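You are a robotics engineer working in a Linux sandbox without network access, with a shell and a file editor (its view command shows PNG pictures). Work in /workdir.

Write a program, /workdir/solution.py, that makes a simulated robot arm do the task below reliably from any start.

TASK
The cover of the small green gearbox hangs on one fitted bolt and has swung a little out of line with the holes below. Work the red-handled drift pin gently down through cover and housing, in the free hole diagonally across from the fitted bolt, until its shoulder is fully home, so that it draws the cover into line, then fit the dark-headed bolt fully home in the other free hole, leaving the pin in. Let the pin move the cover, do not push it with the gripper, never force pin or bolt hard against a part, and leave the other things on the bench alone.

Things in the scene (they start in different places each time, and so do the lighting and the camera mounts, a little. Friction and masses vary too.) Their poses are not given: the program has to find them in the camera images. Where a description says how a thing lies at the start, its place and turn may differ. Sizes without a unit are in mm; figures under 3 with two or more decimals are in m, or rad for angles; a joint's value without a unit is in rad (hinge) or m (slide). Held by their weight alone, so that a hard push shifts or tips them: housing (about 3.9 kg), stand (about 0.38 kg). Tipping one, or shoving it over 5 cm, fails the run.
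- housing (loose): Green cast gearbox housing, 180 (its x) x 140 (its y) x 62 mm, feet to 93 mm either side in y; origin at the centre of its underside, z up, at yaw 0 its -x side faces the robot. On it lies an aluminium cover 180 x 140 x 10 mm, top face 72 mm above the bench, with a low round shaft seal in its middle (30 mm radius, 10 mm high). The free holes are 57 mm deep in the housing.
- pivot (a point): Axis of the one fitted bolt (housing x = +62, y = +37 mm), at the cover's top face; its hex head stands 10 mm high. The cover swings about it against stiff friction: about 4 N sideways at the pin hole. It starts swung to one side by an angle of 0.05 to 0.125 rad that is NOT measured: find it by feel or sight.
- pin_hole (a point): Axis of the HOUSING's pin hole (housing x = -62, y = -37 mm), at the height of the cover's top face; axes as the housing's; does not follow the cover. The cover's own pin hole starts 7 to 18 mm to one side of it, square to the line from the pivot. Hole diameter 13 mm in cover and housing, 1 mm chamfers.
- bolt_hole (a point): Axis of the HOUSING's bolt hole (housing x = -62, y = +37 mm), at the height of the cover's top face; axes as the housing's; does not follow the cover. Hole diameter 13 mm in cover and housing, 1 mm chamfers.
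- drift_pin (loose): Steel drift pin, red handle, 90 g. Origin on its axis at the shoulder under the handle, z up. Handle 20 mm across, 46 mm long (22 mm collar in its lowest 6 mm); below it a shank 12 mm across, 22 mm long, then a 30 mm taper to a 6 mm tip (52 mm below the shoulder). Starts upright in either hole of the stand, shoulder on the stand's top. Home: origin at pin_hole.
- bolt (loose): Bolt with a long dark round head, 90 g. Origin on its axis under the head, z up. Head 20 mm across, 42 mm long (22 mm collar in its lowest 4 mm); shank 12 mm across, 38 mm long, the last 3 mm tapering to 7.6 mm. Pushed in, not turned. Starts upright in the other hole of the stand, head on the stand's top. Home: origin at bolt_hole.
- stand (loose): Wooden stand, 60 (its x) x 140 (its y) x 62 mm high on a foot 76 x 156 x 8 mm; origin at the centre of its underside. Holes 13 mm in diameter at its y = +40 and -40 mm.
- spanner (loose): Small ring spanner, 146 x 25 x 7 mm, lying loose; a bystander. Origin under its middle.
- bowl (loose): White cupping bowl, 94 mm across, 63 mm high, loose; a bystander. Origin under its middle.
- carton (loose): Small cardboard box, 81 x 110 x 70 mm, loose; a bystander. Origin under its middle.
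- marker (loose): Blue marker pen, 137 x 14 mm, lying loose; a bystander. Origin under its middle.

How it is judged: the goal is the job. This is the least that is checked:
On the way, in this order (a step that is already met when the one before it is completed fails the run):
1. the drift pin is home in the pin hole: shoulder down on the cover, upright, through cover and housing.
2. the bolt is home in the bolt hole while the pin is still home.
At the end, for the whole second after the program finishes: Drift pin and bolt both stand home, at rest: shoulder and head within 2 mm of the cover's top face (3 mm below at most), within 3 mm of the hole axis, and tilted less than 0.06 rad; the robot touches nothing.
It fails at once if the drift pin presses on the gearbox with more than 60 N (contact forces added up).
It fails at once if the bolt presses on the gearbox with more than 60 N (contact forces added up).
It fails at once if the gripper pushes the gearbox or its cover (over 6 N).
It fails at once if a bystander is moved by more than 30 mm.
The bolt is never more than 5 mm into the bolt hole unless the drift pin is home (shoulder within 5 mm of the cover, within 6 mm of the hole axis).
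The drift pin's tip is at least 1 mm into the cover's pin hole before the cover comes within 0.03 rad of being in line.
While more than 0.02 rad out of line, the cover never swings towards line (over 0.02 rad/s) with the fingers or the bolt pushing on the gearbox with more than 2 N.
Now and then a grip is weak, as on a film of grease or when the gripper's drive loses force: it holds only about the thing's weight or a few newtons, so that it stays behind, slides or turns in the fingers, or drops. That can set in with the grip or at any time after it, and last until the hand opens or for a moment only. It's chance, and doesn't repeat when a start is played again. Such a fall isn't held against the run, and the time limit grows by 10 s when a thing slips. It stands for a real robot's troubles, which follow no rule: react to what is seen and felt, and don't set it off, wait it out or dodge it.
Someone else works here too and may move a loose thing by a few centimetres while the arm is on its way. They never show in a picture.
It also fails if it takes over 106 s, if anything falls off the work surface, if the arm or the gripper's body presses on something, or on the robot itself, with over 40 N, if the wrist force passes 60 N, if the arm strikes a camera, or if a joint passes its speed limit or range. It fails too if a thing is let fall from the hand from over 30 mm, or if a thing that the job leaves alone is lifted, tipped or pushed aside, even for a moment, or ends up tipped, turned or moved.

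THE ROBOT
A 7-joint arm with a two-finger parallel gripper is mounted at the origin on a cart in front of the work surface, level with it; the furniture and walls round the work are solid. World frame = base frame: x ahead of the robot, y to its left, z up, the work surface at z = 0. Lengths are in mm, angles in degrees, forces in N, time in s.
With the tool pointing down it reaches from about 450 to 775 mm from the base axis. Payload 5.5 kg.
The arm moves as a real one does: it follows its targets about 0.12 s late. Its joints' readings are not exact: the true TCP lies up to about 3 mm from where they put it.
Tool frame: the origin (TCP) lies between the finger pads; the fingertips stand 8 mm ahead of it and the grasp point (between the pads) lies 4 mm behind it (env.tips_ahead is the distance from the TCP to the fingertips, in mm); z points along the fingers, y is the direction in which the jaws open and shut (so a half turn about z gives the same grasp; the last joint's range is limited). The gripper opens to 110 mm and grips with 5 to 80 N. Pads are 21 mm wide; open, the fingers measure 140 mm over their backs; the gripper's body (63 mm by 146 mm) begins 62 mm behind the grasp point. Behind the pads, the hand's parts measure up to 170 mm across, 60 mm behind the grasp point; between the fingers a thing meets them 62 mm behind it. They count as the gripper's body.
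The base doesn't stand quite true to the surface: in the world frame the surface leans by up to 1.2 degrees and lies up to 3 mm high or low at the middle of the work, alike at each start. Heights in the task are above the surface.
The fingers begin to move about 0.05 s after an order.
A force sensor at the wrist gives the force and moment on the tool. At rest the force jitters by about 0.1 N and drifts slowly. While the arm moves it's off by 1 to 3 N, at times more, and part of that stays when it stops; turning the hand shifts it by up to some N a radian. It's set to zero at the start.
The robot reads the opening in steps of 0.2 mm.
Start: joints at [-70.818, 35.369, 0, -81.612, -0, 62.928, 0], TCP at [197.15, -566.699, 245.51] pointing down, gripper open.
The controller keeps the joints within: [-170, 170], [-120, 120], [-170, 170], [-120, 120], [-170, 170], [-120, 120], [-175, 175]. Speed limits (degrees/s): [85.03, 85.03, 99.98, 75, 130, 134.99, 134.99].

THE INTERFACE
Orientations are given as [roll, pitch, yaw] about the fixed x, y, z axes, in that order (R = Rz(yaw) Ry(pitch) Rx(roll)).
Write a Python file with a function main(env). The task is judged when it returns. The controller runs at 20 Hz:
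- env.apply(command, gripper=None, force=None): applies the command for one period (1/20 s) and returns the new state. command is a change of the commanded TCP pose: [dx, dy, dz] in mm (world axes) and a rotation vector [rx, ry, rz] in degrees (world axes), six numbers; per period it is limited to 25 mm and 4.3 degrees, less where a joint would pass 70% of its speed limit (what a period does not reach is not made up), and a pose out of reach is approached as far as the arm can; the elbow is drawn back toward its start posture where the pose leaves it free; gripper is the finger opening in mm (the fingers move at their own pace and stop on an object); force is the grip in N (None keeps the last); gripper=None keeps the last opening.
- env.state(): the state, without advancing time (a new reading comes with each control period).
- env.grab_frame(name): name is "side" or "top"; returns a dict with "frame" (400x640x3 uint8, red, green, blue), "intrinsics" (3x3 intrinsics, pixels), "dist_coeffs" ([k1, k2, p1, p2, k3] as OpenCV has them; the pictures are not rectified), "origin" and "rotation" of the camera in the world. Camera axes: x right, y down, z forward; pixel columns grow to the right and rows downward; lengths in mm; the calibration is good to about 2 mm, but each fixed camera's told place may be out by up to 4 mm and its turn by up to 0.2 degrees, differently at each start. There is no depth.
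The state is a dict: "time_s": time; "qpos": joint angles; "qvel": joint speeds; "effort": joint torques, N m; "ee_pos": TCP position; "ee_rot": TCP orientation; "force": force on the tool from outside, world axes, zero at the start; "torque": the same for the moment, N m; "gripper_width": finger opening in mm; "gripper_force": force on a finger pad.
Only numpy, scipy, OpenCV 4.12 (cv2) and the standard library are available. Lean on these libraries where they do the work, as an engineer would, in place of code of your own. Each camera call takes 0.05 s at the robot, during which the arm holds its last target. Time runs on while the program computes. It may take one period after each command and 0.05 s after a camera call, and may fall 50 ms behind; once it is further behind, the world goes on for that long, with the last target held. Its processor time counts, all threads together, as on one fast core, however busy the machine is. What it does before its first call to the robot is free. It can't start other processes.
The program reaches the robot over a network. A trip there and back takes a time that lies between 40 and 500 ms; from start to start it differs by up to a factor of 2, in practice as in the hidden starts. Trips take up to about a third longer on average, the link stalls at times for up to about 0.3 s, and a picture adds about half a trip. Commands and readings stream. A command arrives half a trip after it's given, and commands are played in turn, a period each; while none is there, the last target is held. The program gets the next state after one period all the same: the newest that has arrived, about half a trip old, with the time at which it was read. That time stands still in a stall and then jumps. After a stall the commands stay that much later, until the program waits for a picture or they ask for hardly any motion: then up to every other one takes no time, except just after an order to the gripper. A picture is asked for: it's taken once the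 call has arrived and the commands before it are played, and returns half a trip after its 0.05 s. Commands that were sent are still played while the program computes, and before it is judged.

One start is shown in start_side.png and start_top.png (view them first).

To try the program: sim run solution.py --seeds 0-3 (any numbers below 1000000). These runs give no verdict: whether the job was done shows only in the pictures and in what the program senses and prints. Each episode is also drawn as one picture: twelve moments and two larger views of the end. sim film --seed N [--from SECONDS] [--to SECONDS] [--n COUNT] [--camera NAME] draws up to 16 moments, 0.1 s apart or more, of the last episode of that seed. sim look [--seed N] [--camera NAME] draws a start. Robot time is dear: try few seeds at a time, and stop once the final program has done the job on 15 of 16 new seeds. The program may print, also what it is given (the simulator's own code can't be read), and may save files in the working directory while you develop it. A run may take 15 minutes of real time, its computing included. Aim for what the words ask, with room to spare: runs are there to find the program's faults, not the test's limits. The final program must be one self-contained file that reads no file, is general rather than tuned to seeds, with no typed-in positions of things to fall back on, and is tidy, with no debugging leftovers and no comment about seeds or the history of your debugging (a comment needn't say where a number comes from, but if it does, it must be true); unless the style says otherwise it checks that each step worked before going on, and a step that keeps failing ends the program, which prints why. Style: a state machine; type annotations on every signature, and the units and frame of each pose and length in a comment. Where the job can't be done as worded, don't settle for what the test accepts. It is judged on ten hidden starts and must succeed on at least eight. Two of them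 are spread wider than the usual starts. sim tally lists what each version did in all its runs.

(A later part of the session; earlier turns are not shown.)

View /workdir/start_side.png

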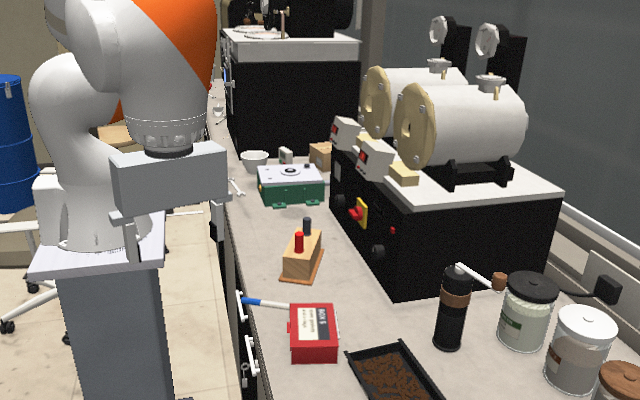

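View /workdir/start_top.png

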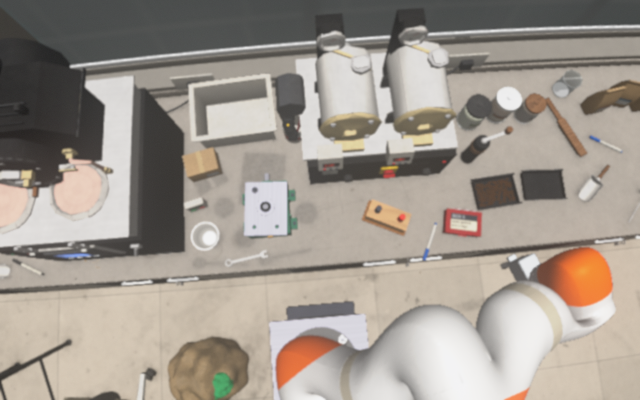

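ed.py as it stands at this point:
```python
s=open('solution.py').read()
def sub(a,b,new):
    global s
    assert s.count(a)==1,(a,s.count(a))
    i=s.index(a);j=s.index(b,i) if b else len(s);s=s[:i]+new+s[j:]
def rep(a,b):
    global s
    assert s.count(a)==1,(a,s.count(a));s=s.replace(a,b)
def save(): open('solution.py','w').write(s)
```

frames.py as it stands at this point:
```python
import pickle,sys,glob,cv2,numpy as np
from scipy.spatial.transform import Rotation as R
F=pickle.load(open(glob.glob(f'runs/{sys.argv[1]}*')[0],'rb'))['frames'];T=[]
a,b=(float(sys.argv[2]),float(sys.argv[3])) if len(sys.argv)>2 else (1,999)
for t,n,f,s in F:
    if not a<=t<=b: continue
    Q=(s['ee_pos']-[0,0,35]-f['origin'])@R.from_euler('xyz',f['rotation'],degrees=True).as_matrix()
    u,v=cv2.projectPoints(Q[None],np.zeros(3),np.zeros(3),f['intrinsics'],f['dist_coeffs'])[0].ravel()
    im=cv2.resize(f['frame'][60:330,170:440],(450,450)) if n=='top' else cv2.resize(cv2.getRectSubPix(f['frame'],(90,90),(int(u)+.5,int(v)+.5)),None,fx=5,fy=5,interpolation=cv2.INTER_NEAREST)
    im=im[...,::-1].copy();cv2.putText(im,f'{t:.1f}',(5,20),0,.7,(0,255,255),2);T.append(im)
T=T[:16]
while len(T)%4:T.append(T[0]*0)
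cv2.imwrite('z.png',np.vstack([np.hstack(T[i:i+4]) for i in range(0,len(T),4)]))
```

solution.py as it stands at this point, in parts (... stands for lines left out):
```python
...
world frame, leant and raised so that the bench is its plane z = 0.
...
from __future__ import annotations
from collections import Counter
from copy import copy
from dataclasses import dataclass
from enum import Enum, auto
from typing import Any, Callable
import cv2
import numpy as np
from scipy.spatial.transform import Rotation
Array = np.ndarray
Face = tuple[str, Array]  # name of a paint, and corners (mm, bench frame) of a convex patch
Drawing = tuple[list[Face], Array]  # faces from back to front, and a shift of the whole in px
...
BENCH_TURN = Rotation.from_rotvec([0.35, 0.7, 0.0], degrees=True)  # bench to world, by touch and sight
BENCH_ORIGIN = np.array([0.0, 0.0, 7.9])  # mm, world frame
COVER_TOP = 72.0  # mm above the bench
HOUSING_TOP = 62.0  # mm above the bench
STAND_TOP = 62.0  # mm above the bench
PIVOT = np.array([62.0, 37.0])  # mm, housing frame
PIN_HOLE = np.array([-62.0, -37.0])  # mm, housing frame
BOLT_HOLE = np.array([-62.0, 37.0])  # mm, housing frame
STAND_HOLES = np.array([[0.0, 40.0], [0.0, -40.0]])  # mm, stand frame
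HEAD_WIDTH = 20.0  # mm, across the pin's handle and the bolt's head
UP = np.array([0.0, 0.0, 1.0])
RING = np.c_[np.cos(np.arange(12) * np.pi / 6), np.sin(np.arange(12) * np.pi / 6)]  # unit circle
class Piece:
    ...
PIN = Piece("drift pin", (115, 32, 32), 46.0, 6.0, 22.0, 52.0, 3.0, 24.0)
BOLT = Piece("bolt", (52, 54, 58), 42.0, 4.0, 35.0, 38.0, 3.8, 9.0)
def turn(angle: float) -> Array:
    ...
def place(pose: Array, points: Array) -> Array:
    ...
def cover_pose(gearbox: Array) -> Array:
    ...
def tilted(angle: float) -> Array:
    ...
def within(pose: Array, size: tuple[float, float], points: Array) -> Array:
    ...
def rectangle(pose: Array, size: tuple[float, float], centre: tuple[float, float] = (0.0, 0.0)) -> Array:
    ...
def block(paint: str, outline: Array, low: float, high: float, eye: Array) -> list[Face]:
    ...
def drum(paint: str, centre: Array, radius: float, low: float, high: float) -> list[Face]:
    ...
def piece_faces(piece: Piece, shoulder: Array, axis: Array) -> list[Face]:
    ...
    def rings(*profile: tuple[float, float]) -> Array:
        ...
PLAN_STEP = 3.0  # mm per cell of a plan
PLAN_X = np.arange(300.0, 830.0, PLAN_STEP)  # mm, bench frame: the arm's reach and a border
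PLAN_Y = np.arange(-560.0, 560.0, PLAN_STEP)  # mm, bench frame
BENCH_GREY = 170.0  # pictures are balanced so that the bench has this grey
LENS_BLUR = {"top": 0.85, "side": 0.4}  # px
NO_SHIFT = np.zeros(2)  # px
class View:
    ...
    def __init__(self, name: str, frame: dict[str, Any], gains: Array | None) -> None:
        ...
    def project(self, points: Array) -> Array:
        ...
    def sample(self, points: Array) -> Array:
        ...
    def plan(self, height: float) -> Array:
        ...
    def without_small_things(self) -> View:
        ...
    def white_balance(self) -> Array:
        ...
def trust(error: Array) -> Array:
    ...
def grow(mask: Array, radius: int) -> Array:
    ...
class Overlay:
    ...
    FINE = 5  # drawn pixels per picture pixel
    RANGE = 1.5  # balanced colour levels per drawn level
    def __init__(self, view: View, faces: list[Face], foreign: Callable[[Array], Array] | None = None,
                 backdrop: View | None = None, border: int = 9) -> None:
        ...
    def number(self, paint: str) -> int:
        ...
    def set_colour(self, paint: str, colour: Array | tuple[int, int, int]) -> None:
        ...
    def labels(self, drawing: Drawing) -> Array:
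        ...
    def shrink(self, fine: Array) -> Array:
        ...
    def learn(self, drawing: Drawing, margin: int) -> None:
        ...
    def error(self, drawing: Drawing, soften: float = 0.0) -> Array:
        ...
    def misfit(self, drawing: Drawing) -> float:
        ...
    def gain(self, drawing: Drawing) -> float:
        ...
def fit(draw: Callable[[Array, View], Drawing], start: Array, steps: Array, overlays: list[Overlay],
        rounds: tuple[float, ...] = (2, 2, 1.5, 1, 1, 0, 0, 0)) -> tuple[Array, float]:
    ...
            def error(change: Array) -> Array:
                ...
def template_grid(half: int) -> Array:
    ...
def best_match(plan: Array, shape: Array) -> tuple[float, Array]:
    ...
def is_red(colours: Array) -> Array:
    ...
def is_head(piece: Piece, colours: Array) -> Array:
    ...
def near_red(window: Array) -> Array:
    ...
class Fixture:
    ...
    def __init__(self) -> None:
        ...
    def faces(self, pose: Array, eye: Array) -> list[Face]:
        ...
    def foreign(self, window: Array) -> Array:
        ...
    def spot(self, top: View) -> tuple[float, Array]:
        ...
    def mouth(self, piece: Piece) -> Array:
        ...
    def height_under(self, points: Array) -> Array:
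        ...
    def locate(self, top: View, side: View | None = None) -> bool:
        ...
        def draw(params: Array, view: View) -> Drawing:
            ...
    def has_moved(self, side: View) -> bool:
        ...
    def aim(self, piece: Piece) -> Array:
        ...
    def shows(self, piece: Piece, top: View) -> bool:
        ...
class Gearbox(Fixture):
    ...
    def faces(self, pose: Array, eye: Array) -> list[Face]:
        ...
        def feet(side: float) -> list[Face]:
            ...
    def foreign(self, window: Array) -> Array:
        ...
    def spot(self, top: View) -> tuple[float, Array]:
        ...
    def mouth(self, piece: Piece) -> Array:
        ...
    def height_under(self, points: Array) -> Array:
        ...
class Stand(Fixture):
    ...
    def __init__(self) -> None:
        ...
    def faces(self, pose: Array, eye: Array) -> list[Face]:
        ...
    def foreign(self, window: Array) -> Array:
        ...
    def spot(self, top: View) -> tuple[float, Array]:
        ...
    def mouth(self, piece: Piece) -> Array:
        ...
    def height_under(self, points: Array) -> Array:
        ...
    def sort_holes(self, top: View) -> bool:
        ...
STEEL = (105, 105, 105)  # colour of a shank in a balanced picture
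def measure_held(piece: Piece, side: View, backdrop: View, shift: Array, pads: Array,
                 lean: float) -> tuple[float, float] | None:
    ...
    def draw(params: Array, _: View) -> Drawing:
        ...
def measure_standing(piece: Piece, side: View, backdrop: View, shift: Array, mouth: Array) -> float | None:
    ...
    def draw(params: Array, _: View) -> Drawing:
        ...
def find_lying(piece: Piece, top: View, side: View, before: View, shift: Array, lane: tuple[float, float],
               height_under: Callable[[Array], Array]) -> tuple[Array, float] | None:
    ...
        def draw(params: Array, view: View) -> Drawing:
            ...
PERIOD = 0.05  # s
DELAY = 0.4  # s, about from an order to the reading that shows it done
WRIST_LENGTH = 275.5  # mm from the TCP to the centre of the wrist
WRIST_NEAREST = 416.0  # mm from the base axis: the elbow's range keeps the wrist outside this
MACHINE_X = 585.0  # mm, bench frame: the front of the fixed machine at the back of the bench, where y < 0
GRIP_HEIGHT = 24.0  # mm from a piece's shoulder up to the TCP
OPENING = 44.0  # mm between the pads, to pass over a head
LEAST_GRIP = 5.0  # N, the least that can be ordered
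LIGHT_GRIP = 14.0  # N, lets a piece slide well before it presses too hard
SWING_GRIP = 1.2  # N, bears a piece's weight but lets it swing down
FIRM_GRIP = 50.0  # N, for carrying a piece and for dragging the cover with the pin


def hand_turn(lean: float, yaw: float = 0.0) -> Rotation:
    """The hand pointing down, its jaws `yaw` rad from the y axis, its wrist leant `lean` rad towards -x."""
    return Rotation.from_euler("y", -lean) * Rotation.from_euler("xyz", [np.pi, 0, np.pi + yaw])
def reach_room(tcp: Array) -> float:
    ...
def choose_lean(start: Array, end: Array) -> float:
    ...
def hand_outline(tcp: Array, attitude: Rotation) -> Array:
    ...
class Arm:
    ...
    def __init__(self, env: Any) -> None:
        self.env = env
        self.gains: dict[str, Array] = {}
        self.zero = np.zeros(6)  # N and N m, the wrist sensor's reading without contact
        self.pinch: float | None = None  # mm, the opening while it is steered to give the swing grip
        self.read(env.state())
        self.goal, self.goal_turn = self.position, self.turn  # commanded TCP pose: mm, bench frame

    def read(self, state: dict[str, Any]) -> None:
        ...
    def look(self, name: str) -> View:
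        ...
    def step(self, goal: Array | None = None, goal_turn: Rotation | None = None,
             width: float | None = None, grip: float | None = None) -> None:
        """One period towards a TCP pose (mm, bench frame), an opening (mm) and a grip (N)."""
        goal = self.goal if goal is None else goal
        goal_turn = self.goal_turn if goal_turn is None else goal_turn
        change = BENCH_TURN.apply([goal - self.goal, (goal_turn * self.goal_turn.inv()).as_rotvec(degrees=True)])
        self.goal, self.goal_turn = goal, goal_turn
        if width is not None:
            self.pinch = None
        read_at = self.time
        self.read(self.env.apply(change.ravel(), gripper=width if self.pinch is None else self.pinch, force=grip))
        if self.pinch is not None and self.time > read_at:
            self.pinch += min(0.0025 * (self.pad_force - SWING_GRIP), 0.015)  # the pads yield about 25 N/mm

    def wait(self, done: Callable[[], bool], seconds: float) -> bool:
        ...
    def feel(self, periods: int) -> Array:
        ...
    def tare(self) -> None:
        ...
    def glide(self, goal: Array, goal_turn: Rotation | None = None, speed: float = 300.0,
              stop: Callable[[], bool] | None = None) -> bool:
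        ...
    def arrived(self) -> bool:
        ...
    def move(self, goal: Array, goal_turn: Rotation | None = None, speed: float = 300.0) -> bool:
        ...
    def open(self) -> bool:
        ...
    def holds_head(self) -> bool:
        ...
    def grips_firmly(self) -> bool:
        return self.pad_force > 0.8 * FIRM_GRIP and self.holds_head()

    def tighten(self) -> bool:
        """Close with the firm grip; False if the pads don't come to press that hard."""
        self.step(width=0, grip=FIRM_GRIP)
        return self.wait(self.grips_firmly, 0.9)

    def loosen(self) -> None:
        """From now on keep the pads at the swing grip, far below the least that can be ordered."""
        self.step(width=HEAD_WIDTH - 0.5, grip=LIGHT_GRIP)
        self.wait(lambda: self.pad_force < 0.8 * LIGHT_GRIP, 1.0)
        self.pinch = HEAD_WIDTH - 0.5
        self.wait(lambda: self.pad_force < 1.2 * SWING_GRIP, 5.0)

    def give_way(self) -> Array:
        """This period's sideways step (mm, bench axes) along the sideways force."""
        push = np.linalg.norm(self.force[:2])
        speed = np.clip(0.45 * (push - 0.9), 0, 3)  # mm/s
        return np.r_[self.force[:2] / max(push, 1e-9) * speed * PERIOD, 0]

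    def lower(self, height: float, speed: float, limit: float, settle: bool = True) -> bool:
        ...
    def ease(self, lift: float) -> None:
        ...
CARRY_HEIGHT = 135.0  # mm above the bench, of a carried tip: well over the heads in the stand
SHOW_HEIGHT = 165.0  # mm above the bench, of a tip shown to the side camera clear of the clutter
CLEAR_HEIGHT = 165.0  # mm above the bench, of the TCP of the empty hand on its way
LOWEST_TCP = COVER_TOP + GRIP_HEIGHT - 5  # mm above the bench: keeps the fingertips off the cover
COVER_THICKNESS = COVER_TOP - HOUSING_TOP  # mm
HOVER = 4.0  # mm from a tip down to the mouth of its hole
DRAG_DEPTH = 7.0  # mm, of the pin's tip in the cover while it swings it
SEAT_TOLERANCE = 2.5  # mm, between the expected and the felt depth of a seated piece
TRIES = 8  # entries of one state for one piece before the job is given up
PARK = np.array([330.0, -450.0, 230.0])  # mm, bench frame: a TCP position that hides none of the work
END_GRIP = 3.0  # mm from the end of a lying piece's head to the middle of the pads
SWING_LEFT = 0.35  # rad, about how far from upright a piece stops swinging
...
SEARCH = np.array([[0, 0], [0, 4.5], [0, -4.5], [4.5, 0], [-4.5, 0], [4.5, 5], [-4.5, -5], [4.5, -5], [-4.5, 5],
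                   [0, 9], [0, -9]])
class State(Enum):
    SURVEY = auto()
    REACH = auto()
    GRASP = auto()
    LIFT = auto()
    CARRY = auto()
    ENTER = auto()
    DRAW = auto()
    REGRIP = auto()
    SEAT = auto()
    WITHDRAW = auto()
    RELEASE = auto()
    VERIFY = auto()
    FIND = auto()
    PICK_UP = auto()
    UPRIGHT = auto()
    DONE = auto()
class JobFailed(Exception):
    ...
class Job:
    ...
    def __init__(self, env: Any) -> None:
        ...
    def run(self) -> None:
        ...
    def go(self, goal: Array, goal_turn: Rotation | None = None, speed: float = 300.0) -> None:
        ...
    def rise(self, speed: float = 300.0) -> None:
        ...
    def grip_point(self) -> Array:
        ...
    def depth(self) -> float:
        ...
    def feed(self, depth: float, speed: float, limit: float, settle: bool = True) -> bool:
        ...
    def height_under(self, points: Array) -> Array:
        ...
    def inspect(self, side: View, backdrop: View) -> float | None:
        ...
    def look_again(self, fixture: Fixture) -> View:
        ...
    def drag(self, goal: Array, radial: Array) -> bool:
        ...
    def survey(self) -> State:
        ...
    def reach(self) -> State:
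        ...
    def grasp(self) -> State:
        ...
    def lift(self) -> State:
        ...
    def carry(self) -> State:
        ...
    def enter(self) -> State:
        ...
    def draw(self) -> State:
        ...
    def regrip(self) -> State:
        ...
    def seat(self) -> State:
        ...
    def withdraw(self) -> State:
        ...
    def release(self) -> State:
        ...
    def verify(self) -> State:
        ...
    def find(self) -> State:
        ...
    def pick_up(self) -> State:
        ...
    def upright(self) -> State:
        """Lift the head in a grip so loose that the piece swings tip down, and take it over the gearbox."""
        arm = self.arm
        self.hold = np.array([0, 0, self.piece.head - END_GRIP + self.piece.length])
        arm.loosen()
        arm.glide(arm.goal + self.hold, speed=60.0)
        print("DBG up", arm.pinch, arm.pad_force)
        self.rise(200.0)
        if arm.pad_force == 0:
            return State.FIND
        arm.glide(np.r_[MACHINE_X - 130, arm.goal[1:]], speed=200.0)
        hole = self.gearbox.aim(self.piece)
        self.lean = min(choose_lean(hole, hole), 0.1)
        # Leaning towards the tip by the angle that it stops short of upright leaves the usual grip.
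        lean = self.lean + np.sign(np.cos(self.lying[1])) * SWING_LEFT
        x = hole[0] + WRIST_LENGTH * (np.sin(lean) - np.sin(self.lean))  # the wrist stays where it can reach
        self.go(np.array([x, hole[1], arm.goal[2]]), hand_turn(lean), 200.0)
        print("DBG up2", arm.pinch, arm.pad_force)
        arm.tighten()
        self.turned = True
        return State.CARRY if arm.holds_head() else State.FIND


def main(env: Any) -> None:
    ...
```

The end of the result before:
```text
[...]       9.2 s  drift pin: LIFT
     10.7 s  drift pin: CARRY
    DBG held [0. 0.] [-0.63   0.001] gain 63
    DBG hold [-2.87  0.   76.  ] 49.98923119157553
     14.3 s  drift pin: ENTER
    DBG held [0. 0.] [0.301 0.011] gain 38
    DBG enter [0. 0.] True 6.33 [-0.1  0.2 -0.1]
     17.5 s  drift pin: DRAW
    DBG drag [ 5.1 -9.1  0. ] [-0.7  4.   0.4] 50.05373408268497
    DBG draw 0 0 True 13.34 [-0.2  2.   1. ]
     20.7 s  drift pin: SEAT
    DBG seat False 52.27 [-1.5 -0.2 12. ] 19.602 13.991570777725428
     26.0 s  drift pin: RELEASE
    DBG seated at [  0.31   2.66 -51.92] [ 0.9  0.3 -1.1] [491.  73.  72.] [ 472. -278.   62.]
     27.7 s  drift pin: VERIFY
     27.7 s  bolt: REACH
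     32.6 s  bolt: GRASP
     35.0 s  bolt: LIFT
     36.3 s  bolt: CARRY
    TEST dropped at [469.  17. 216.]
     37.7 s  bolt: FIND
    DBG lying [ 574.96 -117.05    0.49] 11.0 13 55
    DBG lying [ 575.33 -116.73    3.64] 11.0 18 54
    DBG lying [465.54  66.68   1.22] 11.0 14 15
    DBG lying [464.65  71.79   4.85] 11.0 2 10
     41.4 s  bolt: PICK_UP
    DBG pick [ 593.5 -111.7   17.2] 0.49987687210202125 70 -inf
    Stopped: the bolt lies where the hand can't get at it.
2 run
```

```bash
cd /workdir; python3 - <<'E'
import pickle,numpy as np
np.set_printoptions(suppress=True,linewidth=170,precision=3)
L=pickle.load(open(f'runs/56182627.pkl','rb'))['log']
for a,b in((56,61),(79,83.5)):
    print(L[(L[:,0]>a)&(L[:,0]<b)][::3][:,[0,6,13,15,16,9]])
E
```

```text
[[56.042 12.68  19.797 19.844  3.087 -0.088]
 [56.192 12.68  19.811 19.844  2.911  0.228]
 [56.342 12.682 19.823 19.844  2.756  0.027]
 [56.492 12.68  19.834 19.844  2.618  0.019]
 [56.642 12.68  19.845 19.844  2.495  0.027]
 [56.775 12.681 19.854 19.844  2.402  0.085]
 [56.942 12.679 19.863 19.844  2.286 -0.044]
 [57.075 12.681 19.871 19.844  2.21   0.016]
 [57.225 12.685 19.878 19.844  2.127  0.18 ]
 [57.4   12.683 19.885 19.844  2.036  0.217]
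 [57.525 12.681 19.891 19.844  1.983 -0.005]
 [57.667 12.682 19.897 19.844  1.922 -0.137]
 [57.842 12.677 19.902 19.844  1.855 -0.399]
 [57.983 12.679 19.907 19.844  1.808 -0.115]
 [58.133 12.678 19.911 19.844  1.761  0.109]
 [58.292 12.681 19.915 19.844  1.714 -0.097]
 [58.45  12.677 19.919 19.844  1.673 -0.013]
 [58.55  12.679 19.923 19.844  1.648  0.075]
 [58.742 12.677 19.925 19.844  1.609 -0.173]
 [58.892 12.678 19.928 19.844  1.584  0.161]
 [59.042 12.678 19.931 19.844  1.559 -0.139]
 [59.183 12.675 19.933 20.086  1.535 -0.034]
 [59.333 12.679 19.936 20.086  1.511  0.277]
 [59.467 12.675 19.938 20.086  1.492 -0.094]
 [59.633 12.699 19.94  20.086  1.476 -0.084]
 [59.775 13.58  19.942 20.086  1.468 -0.607]
 [59.942 17.063 19.942 19.844  0.69  -0.643]
 [60.092 22.258 19.938 19.844  0.501 -0.735]
 [60.225 28.177 19.932 19.844  0.484 -1.36 ]
 [60.367 35.49  19.926 19.844  0.    -0.456]
 [60.542 45.413 19.917 19.844  0.     0.308]
 [60.692 54.237 19.908 19.844  0.    -0.725]
 [60.842 62.924 19.899 19.844  0.    -0.159]
 [60.983 70.606 19.89  19.844  0.    -0.055]]
[[79.008 12.756 19.803 19.844  2.715  0.073]
 [79.158 12.752 19.814 19.844  2.543  0.109]
 [79.308 12.748 19.824 19.844  2.396  0.278]
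 [79.433 12.751 19.833 19.844  2.292 -0.022]
 [79.583 12.753 19.841 19.844  2.178  0.194]
 [79.75  12.755 19.848 19.844  2.065  0.12 ]
 [79.9   12.755 19.854 19.844  1.976 -0.081]
 [80.05  12.752 19.859 19.844  1.894  0.089]
 [80.217 12.753 19.864 19.844  1.819  0.19 ]
 [80.358 12.751 19.869 19.844  1.765  0.235]
 [80.517 12.754 19.873 19.844  1.712  0.075]
 [80.65  12.755 19.877 19.844  1.673  0.336]
 [80.808 12.75  19.88  19.844  1.629  0.061]
 [80.958 12.754 19.883 19.844  1.593  0.327]
 [81.1   12.75  19.886 19.844  1.562 -0.059]
 [81.258 12.75  19.889 19.844  1.529  0.194]
 [81.408 12.756 19.891 19.844  1.502  0.1  ]
 [81.558 12.752 19.894 19.844  1.477  0.317]
 [81.708 12.754 19.896 19.844  1.455  0.05 ]
 [81.858 12.752 19.897 19.844  1.435  0.214]
 [82.    12.751 19.899 19.844  1.417  0.196]
 [82.158 12.754 19.901 19.844  1.398  0.129]
 [82.308 13.134 19.902 19.844  1.387 -0.499]
 [82.442 15.06  19.903 19.844  0.951 -0.729]
 [82.6   19.514 19.9   19.844  0.546 -1.181]
 [82.75  25.532 19.895 19.844  0.42  -0.888]
 [82.908 33.329 19.887 19.844  0.    -0.334]
 [83.033 40.198 19.878 19.844  0.    -0.71 ]
 [83.167 47.928 19.869 19.844  0.    -0.368]
 [83.35  58.693 19.863 19.844  0.    -0.147]]
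```

```bash
cd /workdir; python3 - <<'E'
from ed import *
rep("SWING_GRIP = 1.2  # N, bears a piece's weight but lets it swing down","SWING_GRIPS = (2.0, 1.3)  # N, bear a piece's weight but let it swing: from level, then from half way")
sub("    def loosen(","    def give_way(",'''    def loosen(self, force: float) -> None:
        """Keep the pads at `force` N, below the least grip that can be ordered, until the next opening is."""
        if self.pinch is None:
            self.step(width=HEAD_WIDTH - 0.45, grip=LIGHT_GRIP)
            self.wait(lambda: self.pad_force < 0.8 * LIGHT_GRIP, 1.0)
            self.pinch = HEAD_WIDTH - 0.45
        self.pinch_force = force
        self.wait(lambda: self.pad_force < 1.15 * force, 4.0)

''')
rep("            self.pinch += min(0.0025 * (self.pad_force - SWING_GRIP), 0.015)  # the pads yield about 25 N/mm","            excess = self.pad_force - self.pinch_force  # N; the pads yield about 25 N/mm\n            self.pinch += min(0.003 * excess, 0.012) if excess > 0 else 0.008 * excess")
rep("to give the swing grip\n","to give `pinch_force`\n        self.pinch_force = 0.0  # N\n")
rep('''        arm.loosen()
        arm.glide(arm.goal + self.hold, speed=60.0)
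        print("DBG up", arm.pinch, arm.pad_force)
        self.rise(200.0)
''','''        arm.glide(arm.goal + 4 * UP)
        arm.loosen(SWING_GRIPS[0])
        arm.glide(arm.goal + self.hold, speed=60.0)
        print("DBG up", arm.pinch, arm.pad_force)
        arm.loosen(SWING_GRIPS[1])
        arm.look("side") #DBG
        self.rise(200.0)
''')
save()
E
cat > lay.py <<'E'


# ---- test only: lays the piece down once, in the gap, and gives up at a second loss
_carry,_find=Job.carry,Job.find
def _lay(self):
    if self.piece is WHICH and not hasattr(self,'_laid'):
        self._laid=0;a=self.arm;y=(self.gearbox.pose[1]+self.stand.pose[1])/2-10
        self.go(np.array([460,y,a.goal[2]]));self.go(np.array([460,y,self.hold[2]+3]),hand_turn(self.lean-.25,YAW));a.open();a.feel(6)
        return State.FIND
    return _carry(self)
def _f(self):
    self._laid+=1
    if self._laid>1: raise JobFailed('test: lost again')
    return _find(self)
Job.carry,Job.find=_lay,_f
E
(cat solution.py; echo "WHICH=PIN;YAW=.5"; cat lay.py harness.py) > dev.py; sim run dev.py --seeds 3 | grep -vE "DBG (shows|moved|closed|touch|locate|standing)|drawn"; id=$(ls -t runs|head -1); python3 frames.py $id 20 60;python3 - <<E
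import pickle,numpy as np
np.set_printoptions(suppress=True,linewidth=170,precision=2)
L=pickle.load(open('runs/$id','rb'))['log'];M=L[(abs(L[:,13]-19.7)<.29)&(L[:,0]>20)&(L[:,0]<45)][::4];print(M[:,0],M[:,6],M[:,13],M[:,16],sep='\n')
E
```

View /workdir/z.png

```text
seed 3: ran (18.85 s, 1.07 s of it while the program computed)
  peaks (forces smoothed over 0.04 s; joint_speed as a share of its limit): {'wrist_N': 5.71, 'joint_speed': 0.43}; upsets: ['housing was moved 25 mm at 12.4 s']
  printed:
    run id 52057122
      0.0 s  drift pin: SURVEY
      0.0 s  drift pin: REACH
      6.2 s  drift pin: GRASP
      9.0 s  drift pin: LIFT
     10.4 s  drift pin: CARRY
     13.6 s  drift pin: FIND
    DBG lying [518.77 -19.5    3.5 ] 11.0 12 58
    DBG lying [518.17 -19.76   6.65] 11.0 1 53
     16.5 s  drift pin: PICK_UP
    DBG pick [538.3 -10.9  14.1] 0.3618546540604317 43.33396042706943 -inf
    Stopped: the drift pin lies where the hand can't get at it.
1 run
[]
[]
[]
[]
Traceback (most recent call last):
  File "/workdir/frames.py", line 13, in <module>
    cv2.imwrite('z.png',np.vstack([np.hstack(T[i:i+4]) for i in range(0,len(T),4)]))
                        ~~~~~~~~~^^^^^^^^^^^^^^^^^^^^^^^^^^^^^^^^^^^^^^^^^^^^^^^^^^
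ValueError: need at least one array to concatenate
```

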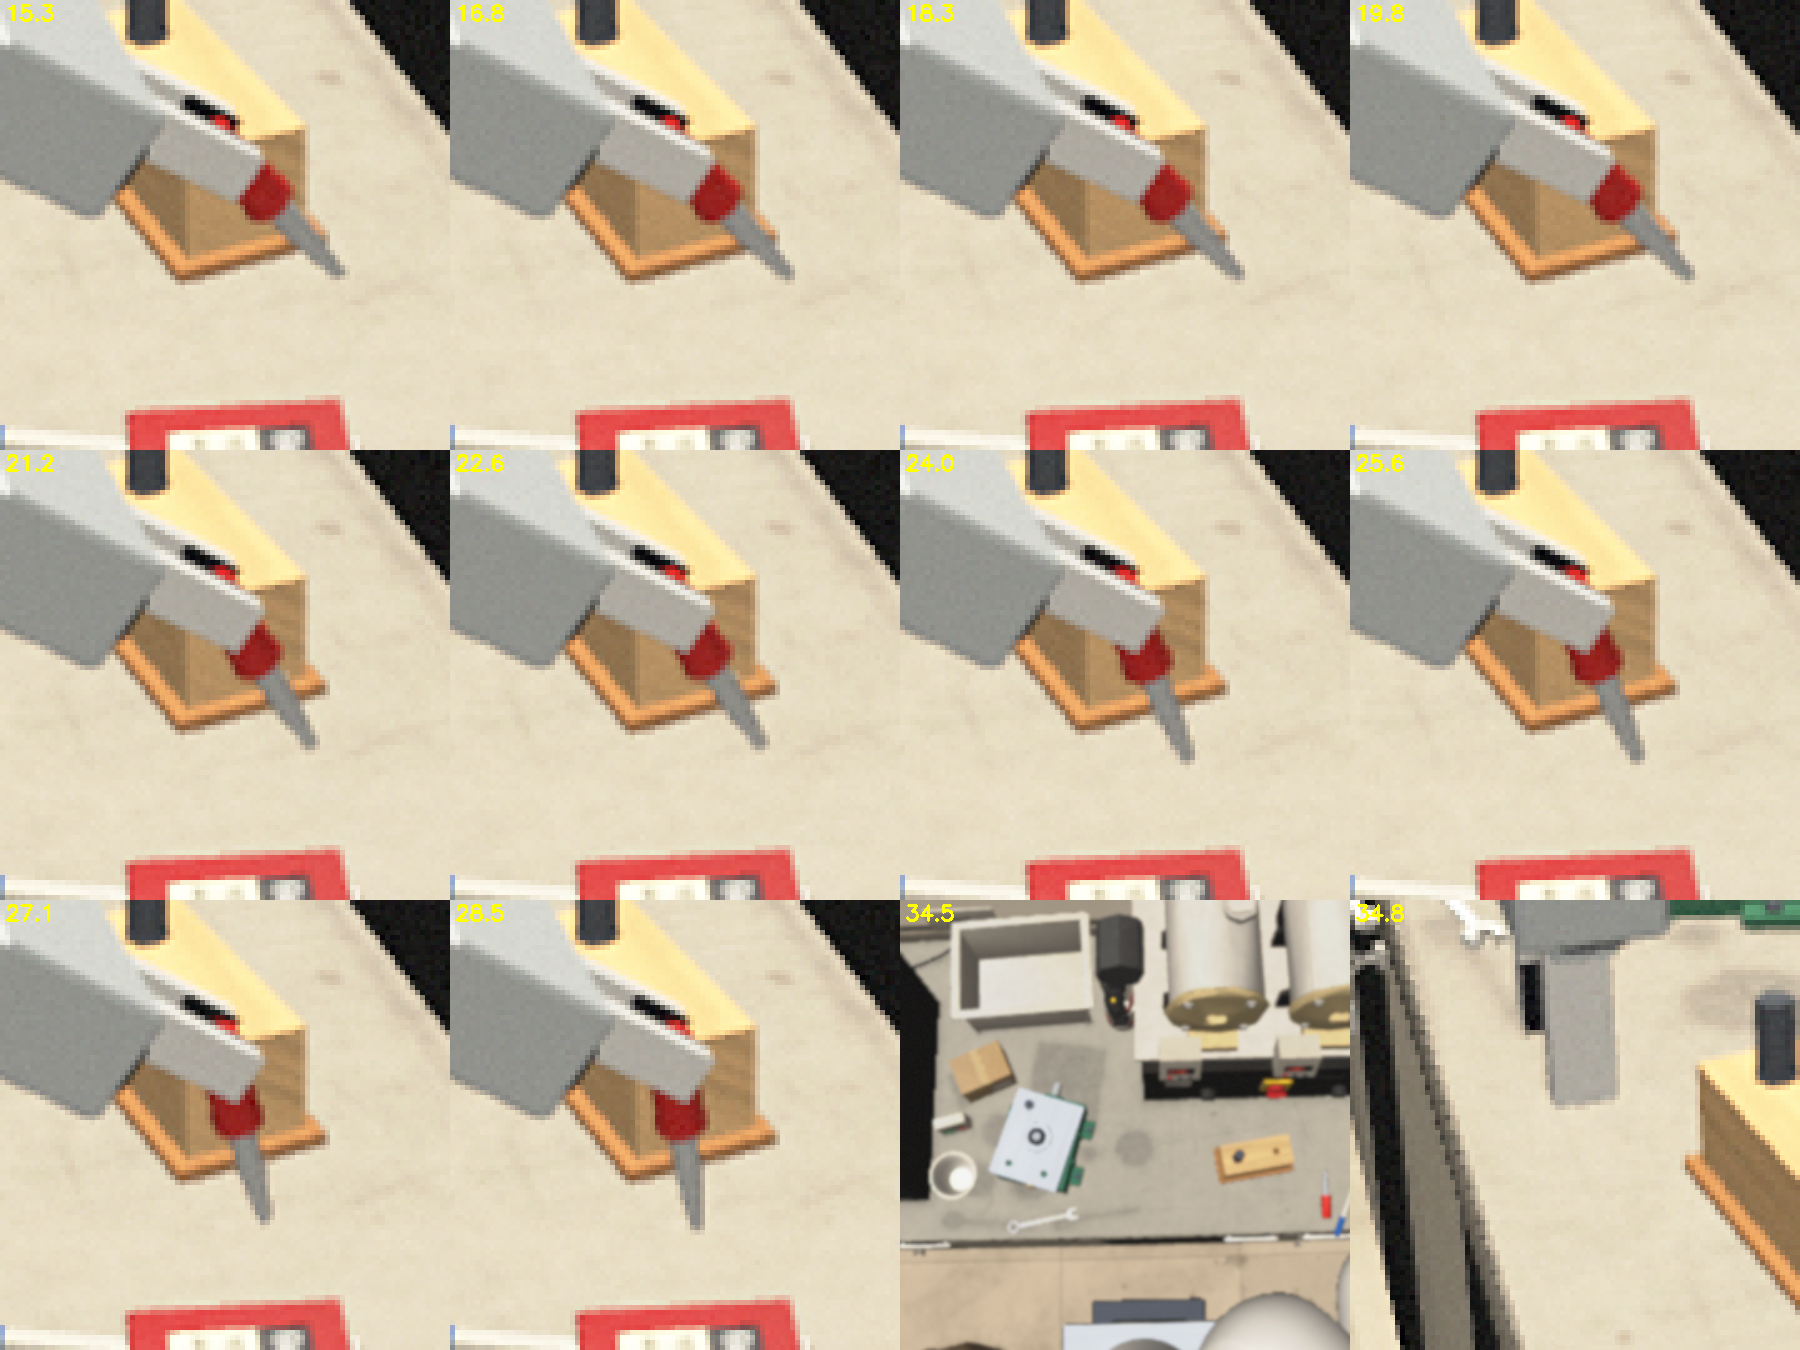

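```bash
cd /workdir; sed -i 's/460,y/410,y/g' lay.py; cat > laytest.sh <<'E'
(cat solution.py; echo "WHICH=$2;YAW=$3"; cat lay.py harness.py) > dev.py; sim run dev.py --seeds $1 | grep -vE "DBG (shows|moved|closed|touch|locate|standing)|drawn"; id=$(ls -t runs|head -1); python3 frames.py $id $4 200;python3 - <<F
import pickle,numpy as np
np.set_printoptions(suppress=True,linewidth=170,precision=2)
L=pickle.load(open('runs/$id','rb'))['log'];M=L[(abs(L[:,13]-19.7)<.29)&(L[:,0]>$4)][::5];print(M[:,0],M[:,6],M[:,13],M[:,16],sep='\n')
F
E
bash laytest.sh 3 PIN .5 15
```

View /workdir/z.png

```text
seed 3: ran (17.04 s, 0.68 s of it while the program computed)
  peaks (forces smoothed over 0.04 s; joint_speed as a share of its limit): {'wrist_N': 2.76, 'joint_speed': 0.46}
  printed:
    run id 89672802
      0.0 s  drift pin: SURVEY
      0.0 s  drift pin: REACH
      6.2 s  drift pin: GRASP
      9.0 s  drift pin: LIFT
     10.4 s  drift pin: CARRY
    Stopped: the arm can't reach [410. -41. 211.] mm.
1 run
[]
[]
[]
[]
Traceback (most recent call last):
  File "/workdir/frames.py", line 13, in <module>
    cv2.imwrite('z.png',np.vstack([np.hstack(T[i:i+4]) for i in range(0,len(T),4)]))
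                        ~~~~~~~~~^^^^^^^^^^^^^^^^^^^^^^^^^^^^^^^^^^^^^^^^^^^^^^^^^^
ValueError: need at least one array to concatenate
```

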